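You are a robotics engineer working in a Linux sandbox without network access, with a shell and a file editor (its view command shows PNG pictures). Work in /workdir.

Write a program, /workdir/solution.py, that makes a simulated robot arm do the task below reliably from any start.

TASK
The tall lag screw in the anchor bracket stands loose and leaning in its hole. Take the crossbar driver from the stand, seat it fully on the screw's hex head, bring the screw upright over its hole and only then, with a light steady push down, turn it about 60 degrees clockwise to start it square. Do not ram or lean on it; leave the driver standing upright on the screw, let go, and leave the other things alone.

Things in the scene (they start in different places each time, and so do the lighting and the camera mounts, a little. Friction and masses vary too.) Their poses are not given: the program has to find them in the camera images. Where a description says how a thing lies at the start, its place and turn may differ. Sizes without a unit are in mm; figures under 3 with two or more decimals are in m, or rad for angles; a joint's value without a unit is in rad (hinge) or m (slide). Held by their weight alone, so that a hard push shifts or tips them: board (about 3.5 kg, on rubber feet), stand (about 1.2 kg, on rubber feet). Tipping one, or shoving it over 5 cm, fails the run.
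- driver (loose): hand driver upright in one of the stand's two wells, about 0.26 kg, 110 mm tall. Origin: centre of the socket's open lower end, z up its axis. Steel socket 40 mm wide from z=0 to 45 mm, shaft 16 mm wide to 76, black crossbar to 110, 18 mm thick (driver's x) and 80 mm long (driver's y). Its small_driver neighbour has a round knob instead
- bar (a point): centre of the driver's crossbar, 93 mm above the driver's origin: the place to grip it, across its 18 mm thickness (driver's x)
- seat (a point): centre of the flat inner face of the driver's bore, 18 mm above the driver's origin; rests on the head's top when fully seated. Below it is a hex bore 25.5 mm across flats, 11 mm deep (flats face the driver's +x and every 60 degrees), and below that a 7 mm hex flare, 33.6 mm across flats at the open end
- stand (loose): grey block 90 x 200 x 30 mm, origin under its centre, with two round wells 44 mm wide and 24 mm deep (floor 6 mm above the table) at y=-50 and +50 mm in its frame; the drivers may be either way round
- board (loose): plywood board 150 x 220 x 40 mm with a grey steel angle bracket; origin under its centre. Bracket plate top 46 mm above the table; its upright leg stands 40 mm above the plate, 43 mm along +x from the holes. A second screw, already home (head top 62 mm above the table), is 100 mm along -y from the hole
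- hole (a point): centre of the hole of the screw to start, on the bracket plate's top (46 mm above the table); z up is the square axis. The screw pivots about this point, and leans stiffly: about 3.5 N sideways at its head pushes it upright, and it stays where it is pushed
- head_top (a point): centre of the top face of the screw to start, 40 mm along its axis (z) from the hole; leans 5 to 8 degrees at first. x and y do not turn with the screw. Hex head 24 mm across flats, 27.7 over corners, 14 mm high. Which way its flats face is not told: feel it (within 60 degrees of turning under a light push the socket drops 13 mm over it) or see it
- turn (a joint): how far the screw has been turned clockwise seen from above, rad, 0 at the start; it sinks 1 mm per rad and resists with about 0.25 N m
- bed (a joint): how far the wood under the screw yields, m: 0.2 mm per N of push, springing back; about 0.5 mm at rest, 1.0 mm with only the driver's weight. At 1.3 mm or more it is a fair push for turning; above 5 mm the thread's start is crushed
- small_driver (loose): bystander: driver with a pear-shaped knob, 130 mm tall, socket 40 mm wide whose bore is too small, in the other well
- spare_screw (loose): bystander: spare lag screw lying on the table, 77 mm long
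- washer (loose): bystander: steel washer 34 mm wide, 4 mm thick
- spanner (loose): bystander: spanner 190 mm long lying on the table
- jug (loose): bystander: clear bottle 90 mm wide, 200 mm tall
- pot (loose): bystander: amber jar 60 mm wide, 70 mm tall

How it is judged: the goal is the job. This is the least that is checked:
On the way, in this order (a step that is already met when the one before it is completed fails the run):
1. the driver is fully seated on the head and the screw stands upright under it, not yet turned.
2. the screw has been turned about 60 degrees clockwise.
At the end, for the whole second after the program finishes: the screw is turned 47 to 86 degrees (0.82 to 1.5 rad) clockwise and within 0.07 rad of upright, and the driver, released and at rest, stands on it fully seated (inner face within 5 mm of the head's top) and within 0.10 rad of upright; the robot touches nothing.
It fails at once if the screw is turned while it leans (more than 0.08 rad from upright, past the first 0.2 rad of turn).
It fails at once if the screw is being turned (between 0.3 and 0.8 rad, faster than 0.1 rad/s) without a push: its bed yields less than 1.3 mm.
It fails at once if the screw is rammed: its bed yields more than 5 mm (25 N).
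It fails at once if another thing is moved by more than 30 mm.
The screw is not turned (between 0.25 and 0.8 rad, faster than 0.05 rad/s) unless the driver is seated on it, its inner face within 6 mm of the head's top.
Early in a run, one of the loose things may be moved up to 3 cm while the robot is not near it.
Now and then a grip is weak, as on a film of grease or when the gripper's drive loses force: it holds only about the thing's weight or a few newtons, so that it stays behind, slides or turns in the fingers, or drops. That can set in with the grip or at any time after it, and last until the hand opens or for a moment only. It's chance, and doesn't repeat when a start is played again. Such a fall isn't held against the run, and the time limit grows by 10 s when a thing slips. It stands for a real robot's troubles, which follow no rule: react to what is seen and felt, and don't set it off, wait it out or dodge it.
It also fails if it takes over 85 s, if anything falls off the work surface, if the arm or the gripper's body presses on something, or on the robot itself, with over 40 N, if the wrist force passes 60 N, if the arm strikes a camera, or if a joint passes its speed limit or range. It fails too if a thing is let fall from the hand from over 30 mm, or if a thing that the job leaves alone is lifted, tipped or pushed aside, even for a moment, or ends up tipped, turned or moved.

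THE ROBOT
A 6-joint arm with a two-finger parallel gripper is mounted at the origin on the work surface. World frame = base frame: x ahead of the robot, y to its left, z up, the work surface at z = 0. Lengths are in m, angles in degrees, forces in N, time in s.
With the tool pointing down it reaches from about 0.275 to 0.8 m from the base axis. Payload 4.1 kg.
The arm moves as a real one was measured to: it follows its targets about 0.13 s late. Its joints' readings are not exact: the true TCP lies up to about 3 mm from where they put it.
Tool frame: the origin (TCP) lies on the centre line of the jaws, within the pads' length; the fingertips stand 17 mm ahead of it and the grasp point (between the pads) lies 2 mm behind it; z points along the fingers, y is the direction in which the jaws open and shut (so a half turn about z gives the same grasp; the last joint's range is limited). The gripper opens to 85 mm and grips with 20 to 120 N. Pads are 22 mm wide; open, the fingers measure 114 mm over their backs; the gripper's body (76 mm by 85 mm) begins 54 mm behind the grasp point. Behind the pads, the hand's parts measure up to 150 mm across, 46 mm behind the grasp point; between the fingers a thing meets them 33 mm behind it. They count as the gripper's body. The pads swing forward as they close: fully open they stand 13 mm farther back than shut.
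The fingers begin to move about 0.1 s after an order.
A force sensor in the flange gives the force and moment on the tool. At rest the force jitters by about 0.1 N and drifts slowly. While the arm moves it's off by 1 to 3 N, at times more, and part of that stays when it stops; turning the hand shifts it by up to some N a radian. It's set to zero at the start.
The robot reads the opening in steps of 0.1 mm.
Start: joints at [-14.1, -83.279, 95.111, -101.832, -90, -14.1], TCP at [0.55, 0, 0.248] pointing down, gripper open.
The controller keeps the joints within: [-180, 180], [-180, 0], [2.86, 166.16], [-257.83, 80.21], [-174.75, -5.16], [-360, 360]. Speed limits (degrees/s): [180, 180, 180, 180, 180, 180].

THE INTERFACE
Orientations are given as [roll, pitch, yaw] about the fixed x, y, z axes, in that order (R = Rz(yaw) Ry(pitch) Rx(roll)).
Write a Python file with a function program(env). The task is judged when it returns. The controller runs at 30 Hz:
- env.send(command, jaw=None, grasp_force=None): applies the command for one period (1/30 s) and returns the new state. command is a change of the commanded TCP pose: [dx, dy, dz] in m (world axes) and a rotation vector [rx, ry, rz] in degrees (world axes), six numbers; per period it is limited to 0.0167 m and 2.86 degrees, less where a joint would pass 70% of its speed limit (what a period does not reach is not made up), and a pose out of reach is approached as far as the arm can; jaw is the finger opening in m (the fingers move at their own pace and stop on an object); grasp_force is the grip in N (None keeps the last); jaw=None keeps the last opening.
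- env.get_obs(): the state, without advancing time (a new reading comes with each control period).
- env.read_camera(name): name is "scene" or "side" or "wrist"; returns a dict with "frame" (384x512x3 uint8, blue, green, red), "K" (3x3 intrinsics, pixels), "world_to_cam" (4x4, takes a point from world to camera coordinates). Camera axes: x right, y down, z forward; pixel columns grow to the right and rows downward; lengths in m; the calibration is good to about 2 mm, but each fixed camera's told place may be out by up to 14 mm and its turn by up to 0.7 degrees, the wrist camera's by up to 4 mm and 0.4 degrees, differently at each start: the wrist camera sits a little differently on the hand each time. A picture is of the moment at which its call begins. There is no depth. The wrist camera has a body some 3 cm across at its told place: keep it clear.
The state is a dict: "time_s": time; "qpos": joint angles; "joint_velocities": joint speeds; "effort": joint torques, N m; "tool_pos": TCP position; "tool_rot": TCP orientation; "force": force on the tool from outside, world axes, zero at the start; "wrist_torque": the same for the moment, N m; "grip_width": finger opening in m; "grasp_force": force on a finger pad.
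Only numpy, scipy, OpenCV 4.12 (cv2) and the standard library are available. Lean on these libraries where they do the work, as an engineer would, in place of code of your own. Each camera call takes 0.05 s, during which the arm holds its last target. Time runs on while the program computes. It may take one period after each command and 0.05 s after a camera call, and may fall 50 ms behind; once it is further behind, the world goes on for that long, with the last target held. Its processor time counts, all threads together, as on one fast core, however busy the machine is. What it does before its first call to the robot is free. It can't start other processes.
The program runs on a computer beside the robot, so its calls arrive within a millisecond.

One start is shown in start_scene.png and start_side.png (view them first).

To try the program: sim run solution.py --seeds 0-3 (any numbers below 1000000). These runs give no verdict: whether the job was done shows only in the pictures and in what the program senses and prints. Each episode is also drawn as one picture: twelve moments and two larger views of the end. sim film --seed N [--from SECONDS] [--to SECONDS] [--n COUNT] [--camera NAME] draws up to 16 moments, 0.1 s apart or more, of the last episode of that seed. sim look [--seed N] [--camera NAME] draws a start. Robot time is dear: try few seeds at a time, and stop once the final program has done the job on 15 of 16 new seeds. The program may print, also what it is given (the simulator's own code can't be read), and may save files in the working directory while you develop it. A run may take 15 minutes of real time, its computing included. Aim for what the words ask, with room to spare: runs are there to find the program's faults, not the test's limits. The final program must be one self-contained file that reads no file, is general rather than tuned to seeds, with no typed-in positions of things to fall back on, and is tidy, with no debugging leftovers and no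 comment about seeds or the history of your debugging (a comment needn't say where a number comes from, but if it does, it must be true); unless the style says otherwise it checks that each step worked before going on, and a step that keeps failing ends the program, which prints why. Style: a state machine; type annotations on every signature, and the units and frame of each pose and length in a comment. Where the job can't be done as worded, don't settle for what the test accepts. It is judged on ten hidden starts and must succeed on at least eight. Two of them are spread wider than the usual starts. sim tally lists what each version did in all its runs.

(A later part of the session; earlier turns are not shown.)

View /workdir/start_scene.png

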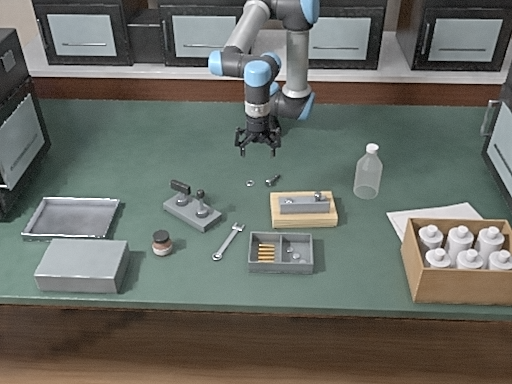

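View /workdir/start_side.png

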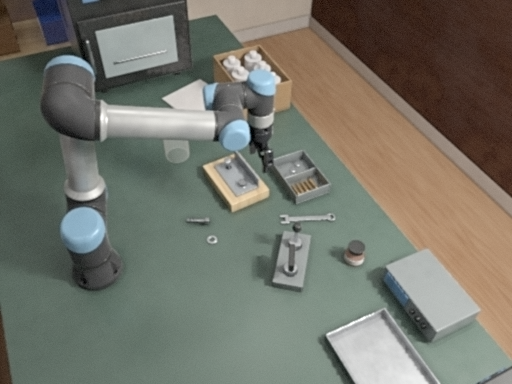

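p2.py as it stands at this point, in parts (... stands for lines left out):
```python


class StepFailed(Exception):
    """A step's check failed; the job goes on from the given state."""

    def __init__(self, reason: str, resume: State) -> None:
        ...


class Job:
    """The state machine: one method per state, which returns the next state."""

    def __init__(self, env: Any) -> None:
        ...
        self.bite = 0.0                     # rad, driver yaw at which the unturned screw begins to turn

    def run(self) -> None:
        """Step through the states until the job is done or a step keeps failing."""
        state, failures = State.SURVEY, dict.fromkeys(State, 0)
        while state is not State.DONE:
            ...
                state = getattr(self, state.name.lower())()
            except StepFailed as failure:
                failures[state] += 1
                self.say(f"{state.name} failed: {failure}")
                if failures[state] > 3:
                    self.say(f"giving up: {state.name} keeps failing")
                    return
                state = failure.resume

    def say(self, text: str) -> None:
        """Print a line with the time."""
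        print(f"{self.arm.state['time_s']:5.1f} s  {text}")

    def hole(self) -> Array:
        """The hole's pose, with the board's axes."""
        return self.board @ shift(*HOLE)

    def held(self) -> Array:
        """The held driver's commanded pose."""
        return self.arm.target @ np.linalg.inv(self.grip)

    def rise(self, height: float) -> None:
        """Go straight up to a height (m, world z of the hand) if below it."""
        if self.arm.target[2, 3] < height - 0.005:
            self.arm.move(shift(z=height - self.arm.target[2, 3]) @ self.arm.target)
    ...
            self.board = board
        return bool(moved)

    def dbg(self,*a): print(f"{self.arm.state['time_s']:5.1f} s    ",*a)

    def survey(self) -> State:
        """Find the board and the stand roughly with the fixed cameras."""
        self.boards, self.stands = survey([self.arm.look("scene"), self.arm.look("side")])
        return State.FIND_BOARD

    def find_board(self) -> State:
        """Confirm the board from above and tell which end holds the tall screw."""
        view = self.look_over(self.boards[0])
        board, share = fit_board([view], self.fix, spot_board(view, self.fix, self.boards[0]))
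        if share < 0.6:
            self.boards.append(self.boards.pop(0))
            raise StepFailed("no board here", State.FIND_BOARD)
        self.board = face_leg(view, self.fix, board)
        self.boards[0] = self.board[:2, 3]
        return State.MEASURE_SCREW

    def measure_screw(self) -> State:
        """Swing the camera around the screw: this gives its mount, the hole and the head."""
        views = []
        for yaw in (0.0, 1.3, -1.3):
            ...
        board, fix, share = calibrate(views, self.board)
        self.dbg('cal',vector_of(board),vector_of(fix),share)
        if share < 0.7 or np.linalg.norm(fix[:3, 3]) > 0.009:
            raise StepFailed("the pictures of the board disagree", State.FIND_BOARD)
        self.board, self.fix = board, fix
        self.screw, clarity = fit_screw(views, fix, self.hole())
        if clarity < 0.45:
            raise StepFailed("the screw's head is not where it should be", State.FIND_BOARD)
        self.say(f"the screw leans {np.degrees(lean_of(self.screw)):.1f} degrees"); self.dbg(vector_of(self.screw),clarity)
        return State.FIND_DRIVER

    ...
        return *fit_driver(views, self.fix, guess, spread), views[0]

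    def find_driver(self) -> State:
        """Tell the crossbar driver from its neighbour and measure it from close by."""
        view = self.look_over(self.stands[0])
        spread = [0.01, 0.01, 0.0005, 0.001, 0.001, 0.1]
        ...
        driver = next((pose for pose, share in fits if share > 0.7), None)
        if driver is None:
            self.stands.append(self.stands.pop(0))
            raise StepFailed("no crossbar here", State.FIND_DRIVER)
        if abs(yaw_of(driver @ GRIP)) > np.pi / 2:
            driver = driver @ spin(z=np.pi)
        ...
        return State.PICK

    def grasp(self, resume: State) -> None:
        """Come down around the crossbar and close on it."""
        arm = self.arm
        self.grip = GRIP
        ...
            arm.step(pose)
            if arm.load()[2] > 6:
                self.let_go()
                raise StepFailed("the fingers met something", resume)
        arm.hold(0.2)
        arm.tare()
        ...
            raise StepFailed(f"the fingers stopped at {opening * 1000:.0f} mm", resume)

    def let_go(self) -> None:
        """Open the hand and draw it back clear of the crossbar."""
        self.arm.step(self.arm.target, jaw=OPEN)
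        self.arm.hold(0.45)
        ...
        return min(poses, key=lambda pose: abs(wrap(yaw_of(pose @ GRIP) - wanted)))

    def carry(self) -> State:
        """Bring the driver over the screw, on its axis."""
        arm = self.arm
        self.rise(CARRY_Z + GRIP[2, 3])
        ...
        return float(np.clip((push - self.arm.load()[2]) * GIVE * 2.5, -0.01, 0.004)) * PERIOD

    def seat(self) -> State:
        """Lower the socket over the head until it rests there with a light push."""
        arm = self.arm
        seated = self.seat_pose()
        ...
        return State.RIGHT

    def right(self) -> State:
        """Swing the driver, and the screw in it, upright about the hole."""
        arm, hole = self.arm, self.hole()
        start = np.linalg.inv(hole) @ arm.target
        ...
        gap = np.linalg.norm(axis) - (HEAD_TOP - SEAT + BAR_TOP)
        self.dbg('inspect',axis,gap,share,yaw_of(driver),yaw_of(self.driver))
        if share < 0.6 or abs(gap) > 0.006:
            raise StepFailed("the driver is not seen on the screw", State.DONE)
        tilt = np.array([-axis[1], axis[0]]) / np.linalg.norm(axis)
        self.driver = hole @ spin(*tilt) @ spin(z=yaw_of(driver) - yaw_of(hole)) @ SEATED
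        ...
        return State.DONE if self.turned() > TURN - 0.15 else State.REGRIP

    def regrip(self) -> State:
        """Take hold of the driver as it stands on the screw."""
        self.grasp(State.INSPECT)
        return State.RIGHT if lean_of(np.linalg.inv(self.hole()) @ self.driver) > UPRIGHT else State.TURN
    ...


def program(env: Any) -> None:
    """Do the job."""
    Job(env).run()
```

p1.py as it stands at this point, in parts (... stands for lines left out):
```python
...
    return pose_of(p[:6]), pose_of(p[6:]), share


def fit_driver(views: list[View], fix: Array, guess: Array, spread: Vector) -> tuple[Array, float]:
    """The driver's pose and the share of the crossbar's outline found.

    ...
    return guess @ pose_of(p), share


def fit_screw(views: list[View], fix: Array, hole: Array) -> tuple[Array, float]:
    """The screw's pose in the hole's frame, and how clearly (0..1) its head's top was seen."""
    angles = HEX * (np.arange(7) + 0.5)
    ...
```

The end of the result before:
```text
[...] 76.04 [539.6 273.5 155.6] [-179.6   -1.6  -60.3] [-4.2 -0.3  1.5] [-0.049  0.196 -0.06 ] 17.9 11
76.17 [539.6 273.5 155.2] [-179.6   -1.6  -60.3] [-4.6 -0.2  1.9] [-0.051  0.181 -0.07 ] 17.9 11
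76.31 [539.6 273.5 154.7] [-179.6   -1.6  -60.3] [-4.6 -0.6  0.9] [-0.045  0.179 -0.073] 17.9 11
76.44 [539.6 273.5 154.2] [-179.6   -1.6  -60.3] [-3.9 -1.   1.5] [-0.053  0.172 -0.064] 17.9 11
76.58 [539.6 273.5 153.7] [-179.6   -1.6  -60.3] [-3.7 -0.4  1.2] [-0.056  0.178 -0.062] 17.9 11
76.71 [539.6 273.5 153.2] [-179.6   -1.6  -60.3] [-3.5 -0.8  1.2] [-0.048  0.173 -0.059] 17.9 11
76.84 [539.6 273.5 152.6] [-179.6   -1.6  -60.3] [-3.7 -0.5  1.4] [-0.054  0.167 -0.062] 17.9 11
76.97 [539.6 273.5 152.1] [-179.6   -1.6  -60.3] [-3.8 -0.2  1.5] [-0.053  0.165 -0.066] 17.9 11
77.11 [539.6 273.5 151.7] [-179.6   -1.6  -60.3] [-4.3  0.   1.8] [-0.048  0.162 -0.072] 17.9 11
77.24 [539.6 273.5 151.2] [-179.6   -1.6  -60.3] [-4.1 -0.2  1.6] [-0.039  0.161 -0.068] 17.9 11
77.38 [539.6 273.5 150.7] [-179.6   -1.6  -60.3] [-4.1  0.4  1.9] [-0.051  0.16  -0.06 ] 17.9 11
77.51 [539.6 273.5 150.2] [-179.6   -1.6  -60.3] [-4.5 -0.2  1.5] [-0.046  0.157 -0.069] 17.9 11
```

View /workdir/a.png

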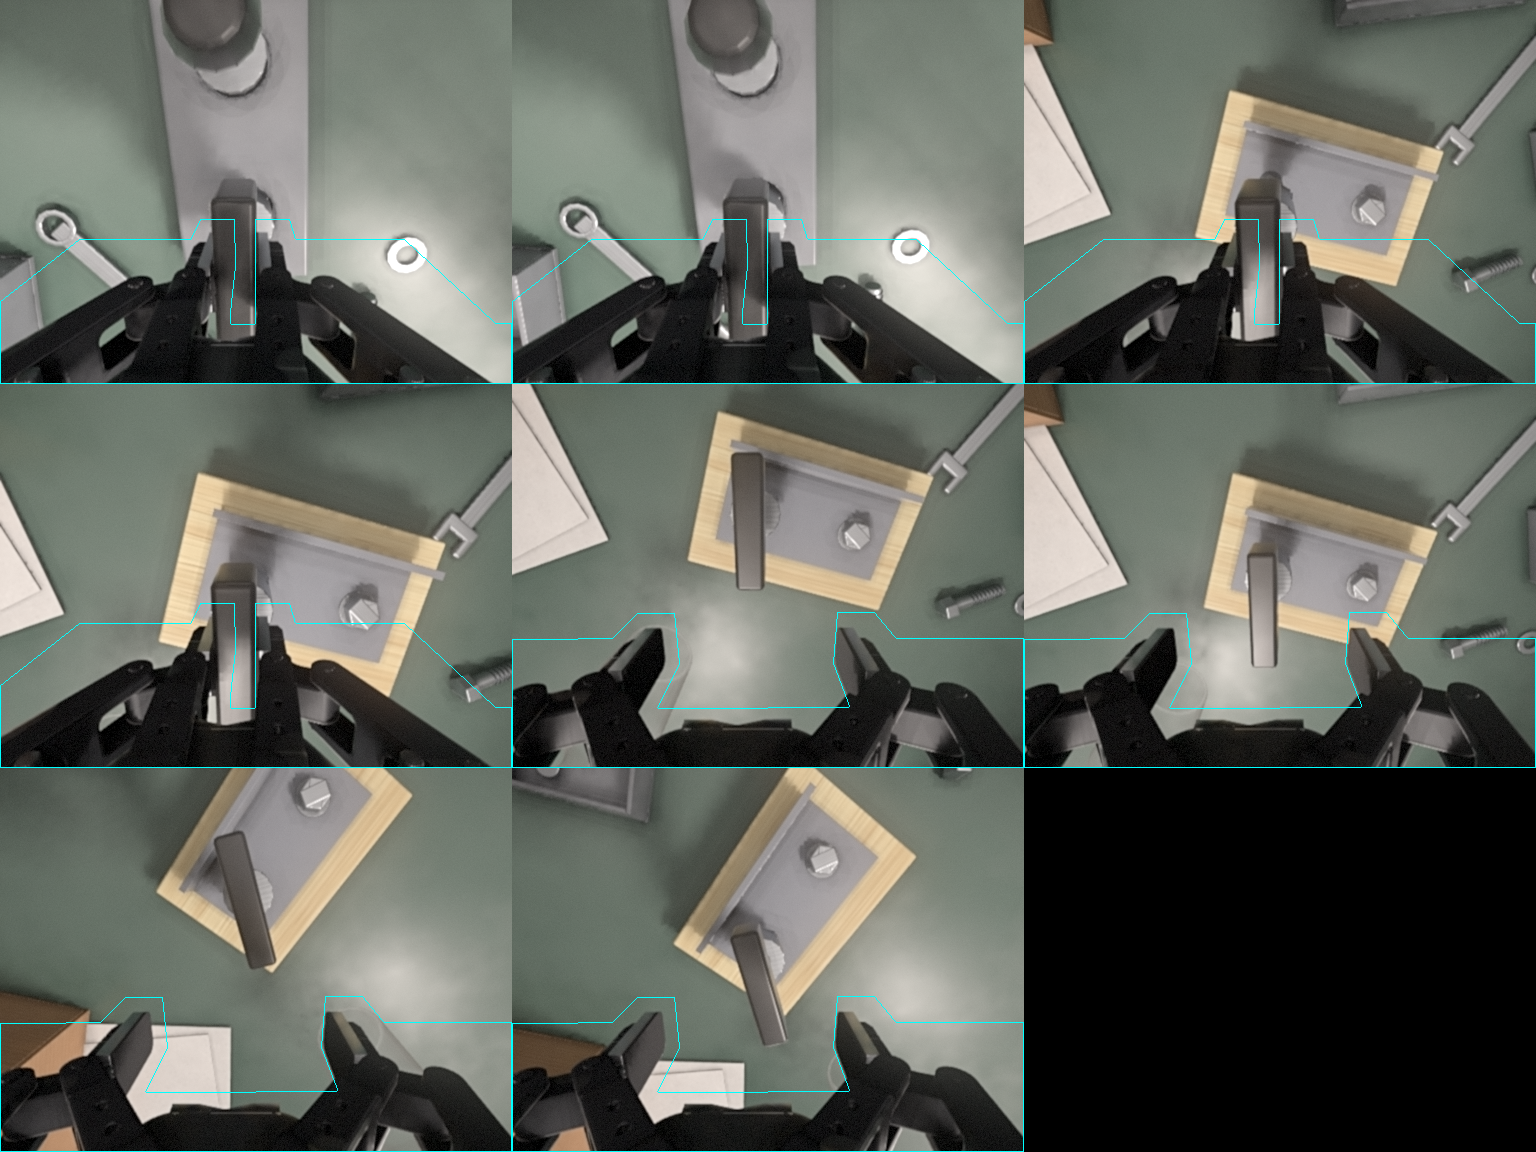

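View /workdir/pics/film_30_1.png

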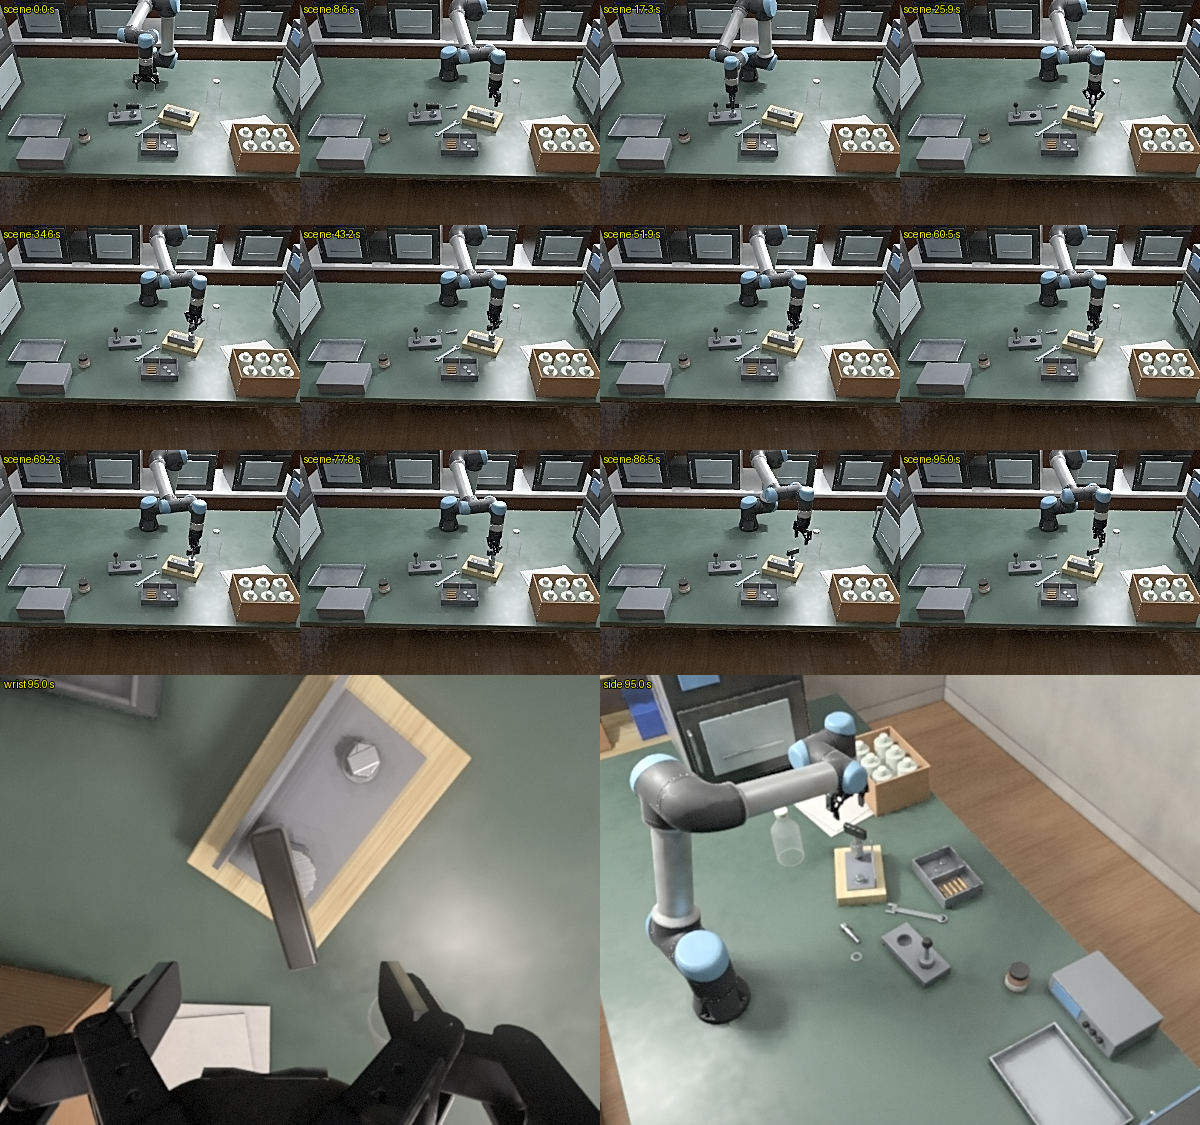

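```bash
cd /workdir; cat > p2.py <<'E'


class Press:
    """Light contact through the held driver: the hand gives way to the forces on the socket."""

    LEVER = 0.25        # m, from the force sensor to the socket
    SIDE_GAIN = 0.0004  # m/s per N
    PUSH_GAIN = 0.0005  # m/s per N

    def __init__(self, arm: Arm, driver: Array, side_limit: float) -> None:
        """driver is the held driver's pose now; the hand may give up to side_limit (m) sideways."""
        self.arm, self.base, self.side_limit = arm, driver, side_limit
        self.hand = np.linalg.inv(driver) @ arm.target      # hand pose in the driver frame
        self.side = np.zeros(2)                             # m, world x and y, given so far
        self.depth = 0.0                                    # m, advanced along the driver's axis

    def push(self) -> float:
        """The force along the driver's axis, N."""
        return float(self.arm.load()[:3] @ -self.arm.target[:3, 2])

    def twist(self) -> float:
        """The moment that resists a clockwise turn, N m."""
        return float(self.arm.load()[3:] @ -self.arm.target[:3, 2])

    def step(self, push: float, motion: Array = np.eye(4), feed: float = 0.0) -> None:
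        """One period of holding a push (N), with the driver displaced by a motion in its first frame.

        feed (m) is an advance made whatever the force. The side force is taken from the moment,
        which drifts far less than the force reading does.
        """
        mx, my, _ = self.arm.load()[3:]
        self.side += self.SIDE_GAIN * PERIOD * np.array([-my, mx]) / self.LEVER
        self.side = self.side.clip(-self.side_limit, self.side_limit)
        self.depth += feed + PERIOD * float(np.clip(self.PUSH_GAIN * (push - self.push()), -0.01, 0.004))
        self.arm.step(shift(*self.side) @ self.base @ motion @ shift(z=-self.depth) @ self.hand)

    def advance(self, push: float, speed: float, most: float, motion: Array = np.eye(4)) -> bool:
        """Go down at a speed (m/s) to contact, then build up a push (N); at most `most` m deep."""
        touching = 0
        while self.depth < most and touching * PERIOD < 3 and self.push() < push - 0.7:
            free = self.push() < 2.5
            touching += not free
            self.step(self.push() if free else push, motion, speed * PERIOD * free)
        return self.push() >= push - 0.7


# ---------------------------------------------------------------------------- the job

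GRIP_FORCE = 110.0              # N
BAR_GRIP = (0.014, 0.021)       # m, jaw openings at which the crossbar lies flat between the pads
CLEAR_Z = 0.26                  # m, world z of the hand at which it clears the bottle
CARRY_Z = 0.150                 # m, world z of the socket at which it clears the small driver
HOVER = SEAT + 0.028            # m above seated; leaves room for a driver that has slid in the fingers
SEAT_PUSH = 7.5                 # N
FEEL_PUSH = 4.5                 # N
TURN_PUSH = 8.0                 # N, on top of the driver's weight
GIVE = 0.0002                   # m/N, the bed's yield
SINK = 0.001                    # m/rad, the screw's lead
SLACK = 0.032                   # rad, by which the screw lags the hand when swung upright
BITE = 0.09                     # N m, at which the bore's flats bear on the head
WIND_UP = np.radians(1.5)       # rad, of the grip between that and the screw giving way
TURN = np.radians(62)           # rad, the turn aimed for
TURN_SPEED = 0.08               # rad/s; slow, so that a lost push is caught within about a degree
UPRIGHT = 0.03                  # rad, the most lean accepted


class State(Enum):
    SURVEY = auto()
    FIND_BOARD = auto()
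    MEASURE_SCREW = auto()
    FIND_DRIVER = auto()
    PICK = auto()
    CARRY = auto()
    SET_DOWN = auto()
    SEARCH = auto()
    SEAT = auto()
    FEEL = auto()
    RIGHT = auto()
    INSPECT = auto()
    REGRIP = auto()
    TURN = auto()
    DONE = auto()


class StepFailed(Exception):
    """A step's check failed; the job goes on from the given state."""

    def __init__(self, reason: str, resume: State) -> None:
        super().__init__(reason)
        self.resume = resume


class Job:
    """The state machine: one method per state, which returns the next state."""

    def __init__(self, env: Any) -> None:
        self.arm = Arm(env)
        self.boards: list[Array] = []       # m, world x and y: where to look for the board, in turn
        self.stands: list[Array] = []       # m, world x, y, z: where to look for the driver's origin
        self.glances = 0                    # pictures from above since a thing was last found
        self.fix = np.eye(4)                # true wrist camera pose in the told one's frame
        self.board = np.eye(4)              # board pose
        self.screw = np.eye(4)              # screw pose at the start, in the hole's frame
        self.driver = np.eye(4)             # driver pose when last seen, or where to set it down
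        self.unturned: float | None = None  # rad, yaw of the seated driver before the turn
        self.turned = 0.0                   # rad, clockwise turn of the screw so far

    def run(self) -> None:
        """Step through the states until the job is done or a step keeps failing."""
        state, failures = State.SURVEY, dict.fromkeys(State, 0)
        while state is not State.DONE:
            try:
                state = getattr(self, state.name.lower())()
            except StepFailed as failure:
                failures[state] += 1
                self.say(f"{state.name} failed: {failure}")
                if failures[state] > 4:
                    self.say(f"giving up: {state.name} keeps failing")
                    return
                state = failure.resume
        self.say("done")

    # ------------------------------------------------------------------------ shared moves and checks

    def say(self, text: str) -> None:
        """Print a line with the time."""
        print(f"{self.arm.state['time_s']:5.1f} s  {text}")

    def dbg(self,*a): print(f"{self.arm.state['time_s']:5.1f} s    ",*a)

    def hole(self) -> Array:
        """The hole's pose, with the board's axes."""
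        return self.board @ shift(*HOLE)

    def held(self) -> Array:
        """The held driver's commanded pose."""
        return self.arm.target @ np.linalg.inv(GRIP)

    def holding(self) -> bool:
        """Whether the crossbar is between the pads."""
        return BAR_GRIP[0] < self.arm.state["grip_width"] < BAR_GRIP[1]

    def firm(self) -> bool:
        """Whether the pads press on the crossbar as hard as they should."""
        return self.holding() and self.arm.state["grasp_force"] > 0.6 * GRIP_FORCE

    def rise(self, height: float) -> None:
        """Go straight up to a height (m, world z of the hand) if below it."""
        if self.arm.target[2, 3] < height - 0.005:
            self.arm.move(shift(z=height - self.arm.target[2, 3]) @ self.arm.target)

    def look_over(self, place: Vector) -> View:
        """A picture from high above a place (m, world); each further try is from another side."""
        self.rise(CLEAR_Z)
        yaw = (0.0, 0.9, -0.9)[self.glances % 3]
        self.glances += 1
        spot = np.asarray(place[:2]) - 0.04 * np.array([np.cos(yaw), np.sin(yaw)])
        spot *= np.clip(np.linalg.norm(spot), 0.30, 0.74) / np.linalg.norm(spot)
        return self.arm.look_from(hand_down([*spot, CLEAR_Z], yaw))

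    def follow_board(self, view: View) -> None:
        """Update the board's pose if a wrist picture shows that it has moved."""
        board, share = fit_board([view], self.fix, self.board)
        if share < 0.8:
            rough = spot_board(view, self.fix, self.board[:2, 3])
            yaw = wrap(yaw_of(rough) - yaw_of(self.board), np.pi)
            rough = shift(*(rough - self.board)[:2, 3]) @ self.board @ spin(z=yaw)
            board, share = max((board, share), fit_board([view], self.fix, rough), key=lambda fit: fit[1])
        self.dbg('refit',(apply(board, HOLE) - apply(self.board, HOLE)),share)
        if share > 0.7 and np.linalg.norm((apply(board, HOLE) - apply(self.board, HOLE))[:2]) > 0.002:
            self.board = board

    def measure_driver(self, guess: Array) -> tuple[Array, float, View]:
        """Driver pose, share of its outline found and the first picture; ends above the crossbar."""
        above = hand_down(apply(guess, [0, 0, BAR_TOP + 0.045]), yaw_of(guess @ GRIP))
        views = [self.arm.look_from(above @ shift(x=-0.055))]
        found, share = fit_driver(views, self.fix, guess)
        if share < 0.8:
            rough = spot_drivers(views, self.fix, guess[:3, 3], 0.04)[0]
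            rough = guess @ spin(z=wrap(yaw_of(rough) - yaw_of(guess), np.pi))  @ shift(*apply(np.linalg.inv(guess), rough[:3, 3]))
            found, share = max((found, share), fit_driver(views, self.fix, rough), key=lambda fit: fit[1])
        views.append(self.arm.look_from(above))
        return *fit_driver(views, self.fix, found), views[0]

    def grasp(self, resume: State) -> None:
        """Come down around the crossbar and close on it."""
        arm = self.arm
        arm.move(self.driver @ shift(z=0.04) @ GRIP, jaw=0.05)
        arm.tare()
        for pose in arm.path(self.driver @ GRIP, 0.08):
            arm.step(pose)
            if arm.load()[2] > 6:
                self.let_go()
                raise StepFailed("the fingers met something", resume)
        arm.hold(0.1)
        arm.tare()
        opening = arm.set_jaw(0.0, GRIP_FORCE)
        self.dbg('grasp',opening,arm.state['grasp_force'],arm.load())
        if not self.firm():
            self.let_go()
            raise StepFailed(f"no firm grip, with the fingers {opening * 1000:.0f} mm apart", resume)

    def let_go(self) -> None:
        """Open the hand and draw it back clear of the crossbar."""
        self.arm.step(self.arm.target, jaw=OPEN)
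        self.arm.hold(0.4)
        self.arm.move(self.arm.target @ shift(z=-0.06), 0.2)

    def release_on_screw(self) -> State:
        """Leave the driver standing on the screw."""
        self.driver = self.held()
        self.let_go()
        return State.INSPECT

    def seat_pose(self) -> Array:
        """The driver's pose when seated on the leaning screw, at the yaw nearest the hand's."""
        poses = [self.hole() @ self.screw @ SEATED @ spin(z=k * HEX) for k in range(6)]
        return min(poses, key=lambda pose: abs(wrap(yaw_of(pose) - yaw_of(self.held()))))

    # ------------------------------------------------------------------------ states

    def survey(self) -> State:
        """Find the board and the stand roughly with the fixed cameras."""
        boards, stands = survey([self.arm.look("scene"), self.arm.look("side")])
        self.boards = [boards[k][:2] for k in (0, 0, 1, 2)]
        self.stands = [np.r_[stands[k][:2], WELL_FLOOR] for k in (0, 0, 1, 2)]
        return State.FIND_BOARD

    def find_board(self) -> State:
        """Confirm the board from above and tell which end holds the tall screw."""
        place = self.boards[self.glances % len(self.boards)]
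        view = self.look_over(place)
        board, share = fit_board([view], self.fix, spot_board(view, self.fix, place))
        if share < 0.6:
            raise StepFailed("no board here", State.FIND_BOARD)
        self.board, self.boards, self.glances = face_leg(view, self.fix, board), [board[:2, 3]], 0
        return State.MEASURE_SCREW

    def measure_screw(self) -> State:
        """Swing the camera around the screw: this gives its mount, the hole and the head."""
        arm = self.arm
        self.follow_board(arm.look_from(hand_down([*self.hole()[:2, 3], 0.225], 0.0)))
        views = [arm.look_from(hand_down([*self.hole()[:2, 3], 0.16], yaw)) for yaw in (1.3, 0.0, -1.3)]
        self.follow_board(views[1])
        board, fix, share = calibrate(views, self.board)
        self.dbg('cal',vector_of(board),vector_of(fix),share)
        if share < 0.7 or np.linalg.norm(fix[:3, 3]) > 0.009:
            raise StepFailed("the pictures of the board disagree", State.FIND_BOARD)
        self.board, self.fix = board, fix
        self.screw, clarity = fit_screw(views, fix, self.hole())
        if clarity < 0.45:
            raise StepFailed("the screw's head is not where it should be", State.FIND_BOARD)
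        self.say(f"the screw leans {np.degrees(lean_of(self.screw)):.1f} degrees"); self.dbg(vector_of(self.screw),clarity)
        return State.FIND_DRIVER

    def find_driver(self) -> State:
        """Tell the crossbar driver from its neighbour and measure it from close by."""
        place = self.stands[self.glances % len(self.stands)]
        view = self.look_over(place)
        fits = [fit_driver([view], self.fix, rough) for rough in spot_drivers([view], self.fix, place, 0.12)]
        self.dbg([round(s,2) for d,s in fits])
        for guess in [pose for pose, share in fits if share > 0.7]:
            if abs(yaw_of(guess @ GRIP)) > np.pi / 2:
                guess = guess @ spin(z=np.pi)
            self.driver, share, _ = self.measure_driver(guess)
            self.dbg('driver',vector_of(self.driver),share)
            if share > 0.65 and abs(self.driver[2, 3] - place[2]) < 0.008:
                self.stands, self.glances = [np.r_[self.driver[:2, 3], place[2]]], 0
                return State.PICK
        raise StepFailed("no crossbar here", State.FIND_DRIVER)

    def pick(self) -> State:
        """Take the driver, feel that it comes along, and lift it."""
        arm = self.arm
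        self.grasp(State.FIND_DRIVER)
        arm.move(shift(z=0.012) @ arm.target, 0.08)
        arm.hold(0.1)
        weight = -arm.hold(0.15)[2]
        self.dbg('weight',weight)
        if weight < 1.0 or not self.firm():
            raise StepFailed("the driver does not come along", State.SET_DOWN)
        for pose in arm.path(shift(z=CARRY_Z - self.held()[2, 3]) @ arm.target, 0.35):
            arm.step(pose)
            if not self.firm():
                raise StepFailed("the grip has gone weak", State.SET_DOWN)
        return State.CARRY

    def carry(self) -> State:
        """Bring the driver over the screw, on its axis."""
        arm, firm = self.arm, True
        hover = self.seat_pose() @ shift(z=HOVER)
        for pose in arm.path(shift(*hover[:2, 3], CARRY_Z) @ spin(z=yaw_of(hover)) @ GRIP, 0.4):
            arm.step(pose)
            firm &= self.firm()
            if not self.holding():
                self.driver = self.held()
                raise StepFailed("the driver has fallen", State.SEARCH)
        if not firm:
            self.driver = self.board @ shift(z=HOLE[2]) @ spin(z=yaw_of(hover) - yaw_of(self.board))
            raise StepFailed("the grip has gone weak", State.SET_DOWN)
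        self.follow_board(arm.look_from(hover @ GRIP))
        return State.SEAT

    def set_down(self) -> State:
        """Stand a slipping driver back where it was, or on the bracket's plate, to grip it afresh."""
        arm, place = self.arm, self.driver
        height = self.held()[2, 3] - place[2, 3]
        if self.holding():
            arm.move(shift(z=height) @ place @ GRIP)
            arm.move(shift(z=min(height, 0.03)) @ place @ GRIP)
            arm.tare()
            for z in np.arange(min(height, 0.03), -0.002, -0.01 * PERIOD):
                if arm.load()[2] > 4 or not self.holding():
                    break
                arm.step(shift(z=z) @ place @ GRIP)
        self.let_go()
        return State.SEARCH

    def search(self) -> State:
        self.arm.step(self.arm.target, jaw=OPEN)
        self.stands=[self.driver[:3,3]]
        if self.driver[2,3]>.06:
            self.look_over(self.driver[:3,3]); self.arm.look('scene'); self.arm.look('side'); return State.DONE
        return State.FIND_DRIVER

    def seat(self) -> State:
        """Lower the socket over the head until it rests there with a light push."""
        arm = self.arm
        hover = self.seat_pose() @ shift(z=HOVER)
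        if not np.allclose(hover, self.held(), atol=0.001):
            arm.move(hover @ GRIP, 0.1)
            arm.hold(0.2)
        arm.tare()
        press = Press(arm, self.held(), 0.004)
        pressed = press.advance(SEAT_PUSH, 0.016, HOVER + 0.008)
        self.dbg('seat gap',HOVER-press.depth,press.side,arm.hold(.2),pressed)
        if not pressed or not self.firm():
            raise StepFailed("the driver slides in the fingers", self.release_on_screw())
        if press.depth < HOVER - 0.002:
            raise StepFailed("the socket stops short", State.FEEL)
        return State.RIGHT

    def feel(self) -> State:
        """Turn back under a light push until the socket drops over the head or its flats bear."""
        press = Press(self.arm, self.held(), 0.004)
        for angle in np.arange(0, 1.2 * HEX, 0.25 * PERIOD):
            press.step(FEEL_PUSH, spin(z=angle))
            if round(angle/.25*30)%5==0: self.dbg(round(np.degrees(angle)),round(press.depth,4),round(press.push(),1),round(press.twist(),3),press.side)
            if not self.firm():
                raise StepFailed("the grip has gone weak", self.release_on_screw())
            if press.depth > 0.002 or press.twist() < -1.3 * BITE:
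                break
        else:
            self.arm.move(self.arm.target @ shift(z=-0.035))
            self.driver = self.board @ shift(z=HOLE[2]) @ spin(z=yaw_of(self.held()) - yaw_of(self.board))
            raise StepFailed("the socket does not find the head", State.SET_DOWN)
        press.advance(SEAT_PUSH, 0.012, 0.02, spin(z=angle - 2 * WIND_UP))
        self.dbg('feel',press.depth)
        return State.RIGHT

    def right(self) -> State:
        """Swing the driver, and the screw in it, upright about the hole."""
        hole, held = self.hole(), self.held()
        to_hole = np.linalg.inv(held) @ hole
        tilt = vector_of(np.linalg.inv(hole) @ held)[3:5]
        beyond = 1 + SLACK / max(float(np.linalg.norm(tilt)), UPRIGHT)
        press = Press(self.arm, held, 0.0)
        ease = 0.5 - 0.5 * np.cos(np.linspace(0, np.pi, 40))
        for s in np.r_[beyond * ease, np.full(6, beyond), np.linspace(beyond, 1, 10), np.ones(4)]:
            press.step(FEEL_PUSH, to_hole @ spin(*(-s * tilt)) @ np.linalg.inv(to_hole))
            if not self.firm():
                raise StepFailed("the grip has gone weak", self.release_on_screw())
        self.dbg('right',press.depth,self.arm.load())
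        return self.release_on_screw()

    def inspect(self) -> State:
        """Look at the free driver: it stands along the screw, so it shows seating, lean and turn."""
        driver, share, view = self.measure_driver(self.driver)
        self.follow_board(view)
        hole = self.hole()
        top = apply(np.linalg.inv(hole) @ driver, [0, 0, BAR_TOP])      # m, hole frame
        length = float(np.linalg.norm(top))
        gap = length - (HEAD_TOP - SEAT + BAR_TOP - SINK * self.turned)
        self.dbg('inspect',top,gap,share,np.degrees(wrap(yaw_of(driver)-yaw_of(self.driver))))
        if share < 0.6 or not -0.008 < gap < 0.022:
            raise StepFailed("the driver is not seen on the screw", State.SEARCH)
        axis = spin(-top[1] / length, top[0] / length)
        self.driver = hole @ axis @ spin(z=yaw_of(driver) - yaw_of(hole)) @ shift(z=length - BAR_TOP)
        if gap > 0.004:
            self.grasp(State.INSPECT)
            raise StepFailed(f"the driver stands {gap * 1000:.0f} mm high on the head", State.FEEL)
        if self.unturned is None:
            self.unturned = yaw_of(driver)
        seen = wrap(self.unturned - yaw_of(driver))
        self.turned = float(np.clip(self.turned, seen - 0.27, seen + 0.27))
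        self.say(f"seated, leaning {np.degrees(lean_of(axis)):.1f} degrees, turned {np.degrees(self.turned):.0f} degrees"); self.dbg('seen',np.degrees(seen))
        if lean_of(axis) > UPRIGHT:
            raise StepFailed("the screw still leans", State.REGRIP)
        return State.DONE if self.turned > TURN - 0.1 else State.REGRIP

    def regrip(self) -> State:
        """Take hold of the driver as it stands on the screw."""
        self.grasp(State.INSPECT)
        return State.RIGHT if lean_of(np.linalg.inv(self.hole()) @ self.driver) > UPRIGHT else State.TURN

    def turn(self) -> State:
        """Push down lightly and turn clockwise, counting from where the flats begin to bear."""
        arm = self.arm
        press = Press(arm, self.held(), 0.002)
        if not press.advance(TURN_PUSH, 0.005, 0.006):
            raise StepFailed("the push does not build up", self.release_on_screw())
        before, idle, angle = self.turned, press.twist(), 0.0
        bite: float | None = None       # rad, hand yaw at which the screw began to turn
        pushes = [TURN_PUSH] * 2
        i=0
        while self.turned < TURN - 0.15 * TURN_SPEED:
            angle += TURN_SPEED * PERIOD
            press.step(TURN_PUSH, spin(z=-angle), SINK * TURN_SPEED * PERIOD)
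            pushes = [pushes[1], press.push()]
            if bite is None and press.twist() - idle > BITE:
                bite = yaw_of(arm.pose()) - WIND_UP
                self.dbg('bite',np.degrees(angle))
            if bite is not None:
                self.turned = before + max(0.0, wrap(bite - yaw_of(arm.pose())))
            i+=1
            if i%60==0: self.dbg(round(np.degrees(angle),1),round(press.depth,4),press.side,arm.load())
            fault = ("the grip has gone weak" if not self.firm() else
                     "the push is lost" if max(pushes) < TURN_PUSH / 2 else
                     "the screw binds" if press.twist() > 1.0 else
                     "the socket does not bite" if bite is None and angle > 0.4 else None)
            if fault:
                arm.step(arm.target @ spin(z=-0.04), jaw=OPEN)
                raise StepFailed(fault, self.release_on_screw())
        for back in np.r_[np.zeros(6), np.linspace(0, 0.11, 15), np.full(4, 0.11)]:
            press.step(TURN_PUSH, spin(z=back - angle))
        self.dbg('unwound',arm.load())
        arm.move(arm.target @ shift(z=-GIVE * TURN_PUSH))
        return self.release_on_screw()


def program(env: Any) -> None:
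    """Do the job."""
    Job(env).run()
E
python3 - <<'E'
s=open('p1.py').read()
a=s.index('def fit_driver'); b=s.index('def fit_screw')
s=s[:a]+'''def fit_driver(views: list[View], fix: Array, guess: Array) -> tuple[Array, float]:
    """The driver's pose, at the tilt of the guess, and the share of the crossbar's outline found."""
    def moved(p: Array) -> Array:
        return guess @ shift(*p[:3]) @ spin(z=p[3])

    p, share = fit_outline(views, darkness, bar_outline, lambda p, view: view.matrix(fix) @ moved(p),
                           np.zeros(4), [0.01, 0.01, 0.001, 0.1], [10, 6, 3, 2])
    return moved(p), share


'''+s[b:]
open('p1.py','w').write(s)
E
cat p1.py p2.py dev/rec.py dev/tail.py > dev/run.py; time sim run dev/run.py --seeds 2,5,6,7
```

```text
seed 2: ran (49.39 s, 0.81 s of it while the program computed)
  peaks (forces smoothed over 0.04 s; joint_speed as a share of its limit): {'wrist_N': 8.36, 'joint_speed': 0.64}
  printed:
      2.3 s     refit [0.0002 0.0004 0.0001] 1.0
      8.0 s     refit [ 0.      0.0005 -0.0003] 0.9913793103448276
      8.0 s     cal [ 0.4885  0.0378 -0.0001 -0.0031  0.0029  0.3594] [ 0.0003 -0.0025 -0.0008  0.0011 -0.0027 -0.0006] 0.9914529914529915
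      8.0 s  the screw leans 6.4 degrees
      8.0 s     [ 0.      0.      0.     -0.0011 -0.1115  0.734 ] 0.8345348238945007
     10.4 s     [0.96, 0.34, 0.77]
     12.8 s     driver [ 0.4878 -0.1958  0.0041  0.      0.     -0.798 ] 0.971830985915493
     14.8 s     grasp 0.016871999999999998 107.05367803573608 [-0.778   0.2885  2.101   0.0656  0.1169  0.016 ]
     15.3 s     weight 3.4169292424230866
     17.7 s     refit [ 0.0001 -0.0001  0.0004] 0.963855421686747
     21.4 s     seat gap -0.004342712337586714 [-0.0001 -0.0002] [-3.0677  0.1167  8.6941  0.1517  0.6314  0.0391] True
     23.4 s     right -0.0012608971300986473 [ 0.1335 -0.8458  3.9149 -0.0692 -0.3959 -0.0094]
     25.8 s     refit [ 0.     -0.0002  0.0003] 0.9596774193548387
     25.8 s     inspect [-0.0004 -0.0024  0.1294] -0.0026224909636602123 0.9743589743589743 -0.25763493645945995
     25.8 s  seated, leaning 1.1 degrees, turned 0 degrees
     25.8 s     seen 0.0
     27.9 s     grasp 0.016871999999999998 107.09099292755127 [ 0.2408 -0.1965  1.1369  0.021   0.098  -0.0039]
     30.7 s     9.2 0.0022 [-0.0009 -0.0004] [ 0.0865 -0.7233  8.1544 -0.1084  0.2384  0.0784]
     30.9 s     bite 10.084057194302497
     32.7 s     18.3 0.0024 [-0.0011 -0.0004] [ 0.0227 -0.3289  8.6492  0.0268  0.0141  0.2536]
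     34.7 s     27.5 0.0025 [-0.0012 -0.0003] [ 0.8188 -0.8444  8.0709  0.0265  0.0162  0.2738]
     36.7 s     36.7 0.0026 [-0.0012 -0.0002] [ 0.1852 -1.2813  8.3961  0.0193 -0.0005  0.293 ]
     38.7 s     45.8 0.0027 [-0.0012 -0.0001] [-0.0239 -0.9878  8.1227  0.011   0.0075  0.3082]
     40.7 s     55.0 0.0029 [-0.0012 -0.0001] [-0.475  -1.3177  7.8099  0.0189 -0.0069  0.3168]
     42.7 s     64.2 0.0028 [-0.0011 -0.    ] [-0.2832 -1.7416  7.591   0.0304 -0.0435  0.3252]
     45.5 s     unwound [-0.4505 -1.7208  7.3911  0.0023  0.0207 -0.0166]
     48.0 s     refit [-0.      0.      0.0003] 0.9347826086956522
     48.0 s     inspect [-0.0006 -0.0027  0.1281] -0.002813398266881123 0.9859154929577465 -0.11937285957467564
     48.0 s  seated, leaning 1.2 degrees, turned 61 degrees
     48.0 s     seen 66.8549198115973
     48.0 s  done
    saved 31099d
seed 5: ran (53.15 s, 1.0 s of it while the program computed)
  peaks (forces smoothed over 0.04 s; joint_speed as a share of its limit): {'wrist_N': 8.19, 'joint_speed': 0.48}
  printed:
      3.2 s     refit [0.0003 0.0003 0.0001] 1.0
      8.9 s     refit [-0.0263  0.0119 -0.0005] 0.9827586206896551
      8.9 s     cal [ 0.454   0.3058 -0.0003  0.0004  0.0003 -0.1731] [-0.0006  0.0028 -0.0003  0.0004  0.0004  0.0002] 0.9830508474576272
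      8.9 s  the screw leans 5.7 degrees
      8.9 s     [ 0.      0.      0.      0.0003 -0.0989  0.6014] 0.8416378498077393
     12.5 s     [1.0, 0.39, 0.8]
     15.1 s     driver [ 0.529  -0.2484  0.0041  0.      0.     -0.6257] 0.9859154929577465
     17.1 s     grasp 0.016871999999999998 107.05472946166992 [-1.035  -0.0569  2.1159  0.088   0.1334  0.0051]
     17.6 s     weight 4.082478459866984
     21.3 s     refit [ 0.0001 -0.      0.0011] 0.8775510204081632
     24.9 s     seat gap -0.004270002316512048 [-0.0002  0.    ] [-3.2342 -0.4544  8.3669 -0.2734  0.687  -0.0489] True
     26.9 s     right -0.0013333252203844286 [ 0.2819  0.8161  4.2405 -0.0108 -0.4541 -0.0112]
     29.3 s     refit [0.0002 0.0002 0.0005] 0.9913793103448276
     29.3 s     inspect [-0.0015  0.0004  0.1286] -0.00335783812268331 1.0 -0.269239255014103
     29.3 s  seated, leaning 0.7 degrees, turned 0 degrees
     29.3 s     seen 0.0
     31.4 s     grasp 0.016871999999999998 107.08661913871765 [-0.0392 -0.4268  0.861  -0.0766 -0.0201  0.0004]
     34.4 s     9.2 0.0022 [-0.001  -0.0003] [-0.6226  0.3645  7.2597  0.0794  0.2096  0.0628]
     34.7 s     bite 10.389634685038938
     36.4 s     18.3 0.0024 [-0.0012 -0.0003] [0.6371 0.5458 8.0265 0.0016 0.0126 0.2527]
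     38.4 s     27.5 0.0024 [-0.0012 -0.0002] [ 0.8633  0.003   7.5041 -0.0096 -0.0422  0.3021]
     40.4 s     36.7 0.0024 [-0.0012 -0.0001] [0.5386 0.1128 8.7929 0.0073 0.0134 0.3209]
     42.4 s     45.8 0.0024 [-0.0011 -0.0001] [ 0.9406  0.4039  7.7245 -0.0243 -0.0081  0.3291]
     44.4 s     55.0 0.0025 [-0.0011 -0.0001] [ 1.2547 -0.1356  8.2087  0.0149 -0.0379  0.3331]
     46.4 s     64.2 0.0025 [-0.001  0.   ] [ 1.9025  0.6572  8.0989 -0.0243 -0.0634  0.3401]
     48.4 s     73.3 0.0025 [-0.0009  0.0001] [ 1.6647  0.6129  8.0776 -0.0313 -0.0452  0.3336]
     49.2 s     unwound [ 1.4942  1.0519  7.9253  0.0249  0.0485 -0.0908]
     51.8 s     refit [0.0002 0.0001 0.0004] 0.967741935483871
     51.8 s     inspect [-0.0019  0.0004  0.129 ] -0.001931727416882023 1.0 1.349100311483344
     51.8 s  seated, leaning 0.9 degrees, turned 61 degrees
     51.8 s     seen 65.68768110640914
     51.8 s  done
    saved 536b73
seed 6: ran (65.1 s, 1.3 s of it while the program computed)
  peaks (forces smoothed over 0.04 s; joint_speed as a share of its limit): {'wrist_N': 9.29, 'joint_speed': 0.44}
  printed:
      2.4 s     refit [ 0.0005 -0.0001 -0.    ] 1.0
      8.1 s     refit [ 0.0239 -0.0026 -0.0003] 0.9907407407407407
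      8.1 s     cal [ 0.5372  0.1207  0.0007 -0.001  -0.001  -0.1412] [-0.001  -0.0002  0.0022  0.0037  0.0019  0.0007] 0.9897959183673469
      8.1 s  the screw leans 6.0 degrees
      8.1 s     [ 0.      0.      0.     -0.0227 -0.1026 -0.007 ] 0.8675734996795654
     11.6 s     [0.69, 0.5, 0.51]
     11.6 s  FIND_DRIVER failed: no crossbar here
     13.3 s     [0.79, 0.41, 0.78]
     15.3 s     driver [ 0.6003 -0.3924  0.0048  0.      0.     -0.4684] 0.9859154929577465
     17.4 s     grasp 0.016871999999999998 107.05820918083191 [-0.5601  0.767   1.2606  0.1083  0.0585  0.008 ]
     17.9 s     weight 3.0485324831518916
     21.3 s     refit [-0.0001  0.      0.0005] 0.9148936170212766
     25.0 s     seat gap -0.004767948248256437 [0. 0.] [-3.2143 -0.2285  8.7198 -0.0764  0.7566 -0.0562] True
     27.0 s     right -0.0014268249640615816 [-0.3534  0.8513  2.8793  0.173  -0.1369 -0.0193]
     29.4 s     refit [-0.0002 -0.0001  0.0002] 0.9596774193548387
     29.4 s     inspect [-0.0014  0.0034  0.1301] -0.0018398771193814945 0.9859154929577465 -0.37344048284381426
     29.4 s  seated, leaning 1.6 degrees, turned 0 degrees
     29.4 s     seen 0.0
     31.5 s     grasp 0.016724 107.10347414016724 [-0.2714  0.2423  0.5806  0.0005 -0.024  -0.0117]
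     34.6 s     9.2 0.0025 [-0.0006  0.0001] [-0.006   0.8807  8.0295  0.0418  0.0362  0.0123]
     35.2 s     bite 12.22309962945758
     36.6 s     18.3 0.0027 [-0.0008  0.0001] [ 0.7983  0.7702  7.6397  0.0014 -0.0156  0.2673]
     38.6 s     27.5 0.0026 [-0.0007  0.0001] [ 0.8063  1.013   8.3117  0.0057 -0.0221  0.3059]
     40.6 s     36.7 0.0026 [-0.0006  0.0001] [ 1.3668  1.3398  8.1674  0.0007 -0.0233  0.3546]
     42.6 s     45.8 0.0028 [-0.0006  0.0001] [ 2.6458  1.5501  6.9973 -0.0034 -0.0499  0.4228]
     44.6 s     55.0 0.0028 [-0.0005  0.0001] [ 2.2224  1.7985  8.5733 -0.0137  0.0162  0.4521]
     46.6 s     64.2 0.0028 [-0.0004  0.    ] [ 2.5761  0.9496  8.1142 -0.0068 -0.0048  0.4936]
     48.6 s     73.3 0.0027 [-0.0004 -0.    ] [ 3.0791  2.2534  8.048   0.0191 -0.0255  0.5104]
     49.8 s     unwound [2.3231 2.2912 8.3108 0.089  0.0658 0.0717]
     52.4 s     refit [0.0001 0.0001 0.0002] 0.9482758620689655
     52.4 s     inspect [-0.0013  0.0042  0.1269] -0.0039563853604603905 0.8478260869565217 1.5923570369141127
     52.4 s  seated, leaning 2.0 degrees, turned 61 degrees
     52.4 s     seen 67.27897282477329
     52.4 s  INSPECT failed: the screw still leans
     54.4 s     grasp 0.016871999999999998 107.09042072296143 [-0.2235  0.1695  0.6036 -0.0385  0.0616 -0.0025]
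     55.9 s  RIGHT failed: the grip has gone weak
     57.3 s     refit [0.0001 0.0001 0.0003] 0.9478260869565217
     57.3 s     inspect [-0.0013  0.0042  0.1255] -0.005393895724930875 0.8205128205128205 0.07139963589222176
     57.3 s  seated, leaning 2.0 degrees, turned 61 degrees
     57.3 s     seen 67.20779648666006
     57.3 s  INSPECT failed: the screw still leans
     59.4 s     grasp 0.016871999999999998 107.08688735961914 [-0.055  -0.3541  1.0417 -0.0382  0.0667  0.0061]
     61.4 s     right 0.0009608275271377246 [-0.7803 -0.1284  4.3032 -0.1376  0.3298  0.0314]
     63.8 s     refit [0.0001 0.     0.0001] 0.9396551724137931
     63.8 s     inspect [-0.0015  0.0012  0.1293] -0.0016386160587402443 0.9487179487179487 0.5247306490963716
     63.8 s  seated, leaning 0.9 degrees, turned 61 degrees
     63.8 s     seen 66.68312185659475
     63.8 s  done
    saved c82823
seed 7: ran (50.18 s, 0.73 s of it while the program computed)
  peaks (forces smoothed over 0.04 s; joint_speed as a share of its limit): {'wrist_N': 8.06, 'joint_speed': 0.68}
  printed:
      2.8 s     refit [ 0.0007 -0.0002  0.    ] 1.0
      8.4 s     refit [-0.0138 -0.0079 -0.0009] 1.0
      8.4 s     cal [ 0.4302  0.1124  0.0003 -0.0018  0.0009  0.2689] [0.0007 0.0003 0.0008 0.0062 0.0024 0.0004] 1.0
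      8.4 s  the screw leans 5.3 degrees
      8.4 s     [ 0.      0.      0.      0.0348 -0.0856  0.4357] 0.7899790406227112
     10.9 s     [0.92, 0.3, 0.36]
     14.1 s     driver [ 0.4431 -0.138   0.004   0.      0.     -0.0336] 0.9577464788732394
     16.2 s     grasp 0.016871999999999998 107.01580166816711 [-0.0716  0.2456  2.7785  0.1505  0.0445  0.005 ]
     16.7 s     weight 3.654349219283793
     19.2 s     refit [0.     0.0005 0.0005] 0.9452054794520548
     22.9 s     seat gap -0.004467659467349533 [-0.0005  0.0002] [-2.3742 -0.0886  8.3462 -0.0217  0.4848  0.0364] True
     24.9 s     right -0.001251838253294722 [ 0.2111 -0.8321  4.6849 -0.2343 -0.0885 -0.0034]
     27.3 s     refit [-0.0002  0.0006  0.0007] 1.0
     27.3 s     inspect [-0.0025 -0.002   0.1275] -0.004439616389902035 1.0 0.7089675385985327
     27.3 s  seated, leaning 1.5 degrees, turned 0 degrees
     27.3 s     seen 0.0
     29.4 s     grasp 0.016871999999999998 107.08154082298279 [-0.4218 -0.1109  1.5756  0.0315  0.1321  0.0021]
     31.7 s     bite 6.569916050833436
     32.3 s     9.2 0.0019 [-0.0009 -0.0002] [-0.0076 -0.2386  7.9814 -0.0349  0.0198  0.2623]
     34.3 s     18.3 0.002 [-0.0009 -0.0003] [ 0.6457 -0.9682  7.9461 -0.0053  0.0003  0.2919]
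     36.3 s     27.5 0.0021 [-0.0009 -0.0003] [ 1.2468 -0.6059  8.6576  0.0167  0.0071  0.3164]
     38.3 s     36.7 0.0021 [-0.001  -0.0003] [ 1.5062 -0.2436  8.7229  0.0204  0.0057  0.3346]
     40.3 s     45.8 0.002 [-0.001  -0.0002] [ 2.0256 -0.4216  7.8139  0.018  -0.02    0.364 ]
     42.3 s     55.0 0.0023 [-0.001  -0.0002] [ 1.0583 -1.5219  7.9052 -0.017   0.0337  0.3793]
     44.3 s     64.2 0.0023 [-0.001  -0.0002] [ 2.6593 -1.5334  8.8465  0.0091 -0.0173  0.41  ]
     46.3 s     unwound [ 2.123  -1.7847  7.3406  0.0415 -0.0009 -0.013 ]
     48.8 s     refit [0.0001 0.0005 0.0007] 0.967741935483871
     48.8 s     inspect [-0.0019 -0.0018  0.1291] -0.0017968211441177495 0.9615384615384616 2.1400473044506856
     48.8 s  seated, leaning 1.2 degrees, turned 61 degrees
     48.8 s     seen 61.06817567905001
     48.8 s  done
    saved 559f13
seed 2 drawn, picture: /workdir/pics/film_34_2.png
seed 5 drawn, picture: /workdir/pics/film_34_5.png
seed 6 drawn, picture: /workdir/pics/film_34_6.png
seed 7 drawn, picture: /workdir/pics/film_34_7.png
4 run

real	1m53.291s
user	0m0.017s
sys	0m0.009s
```

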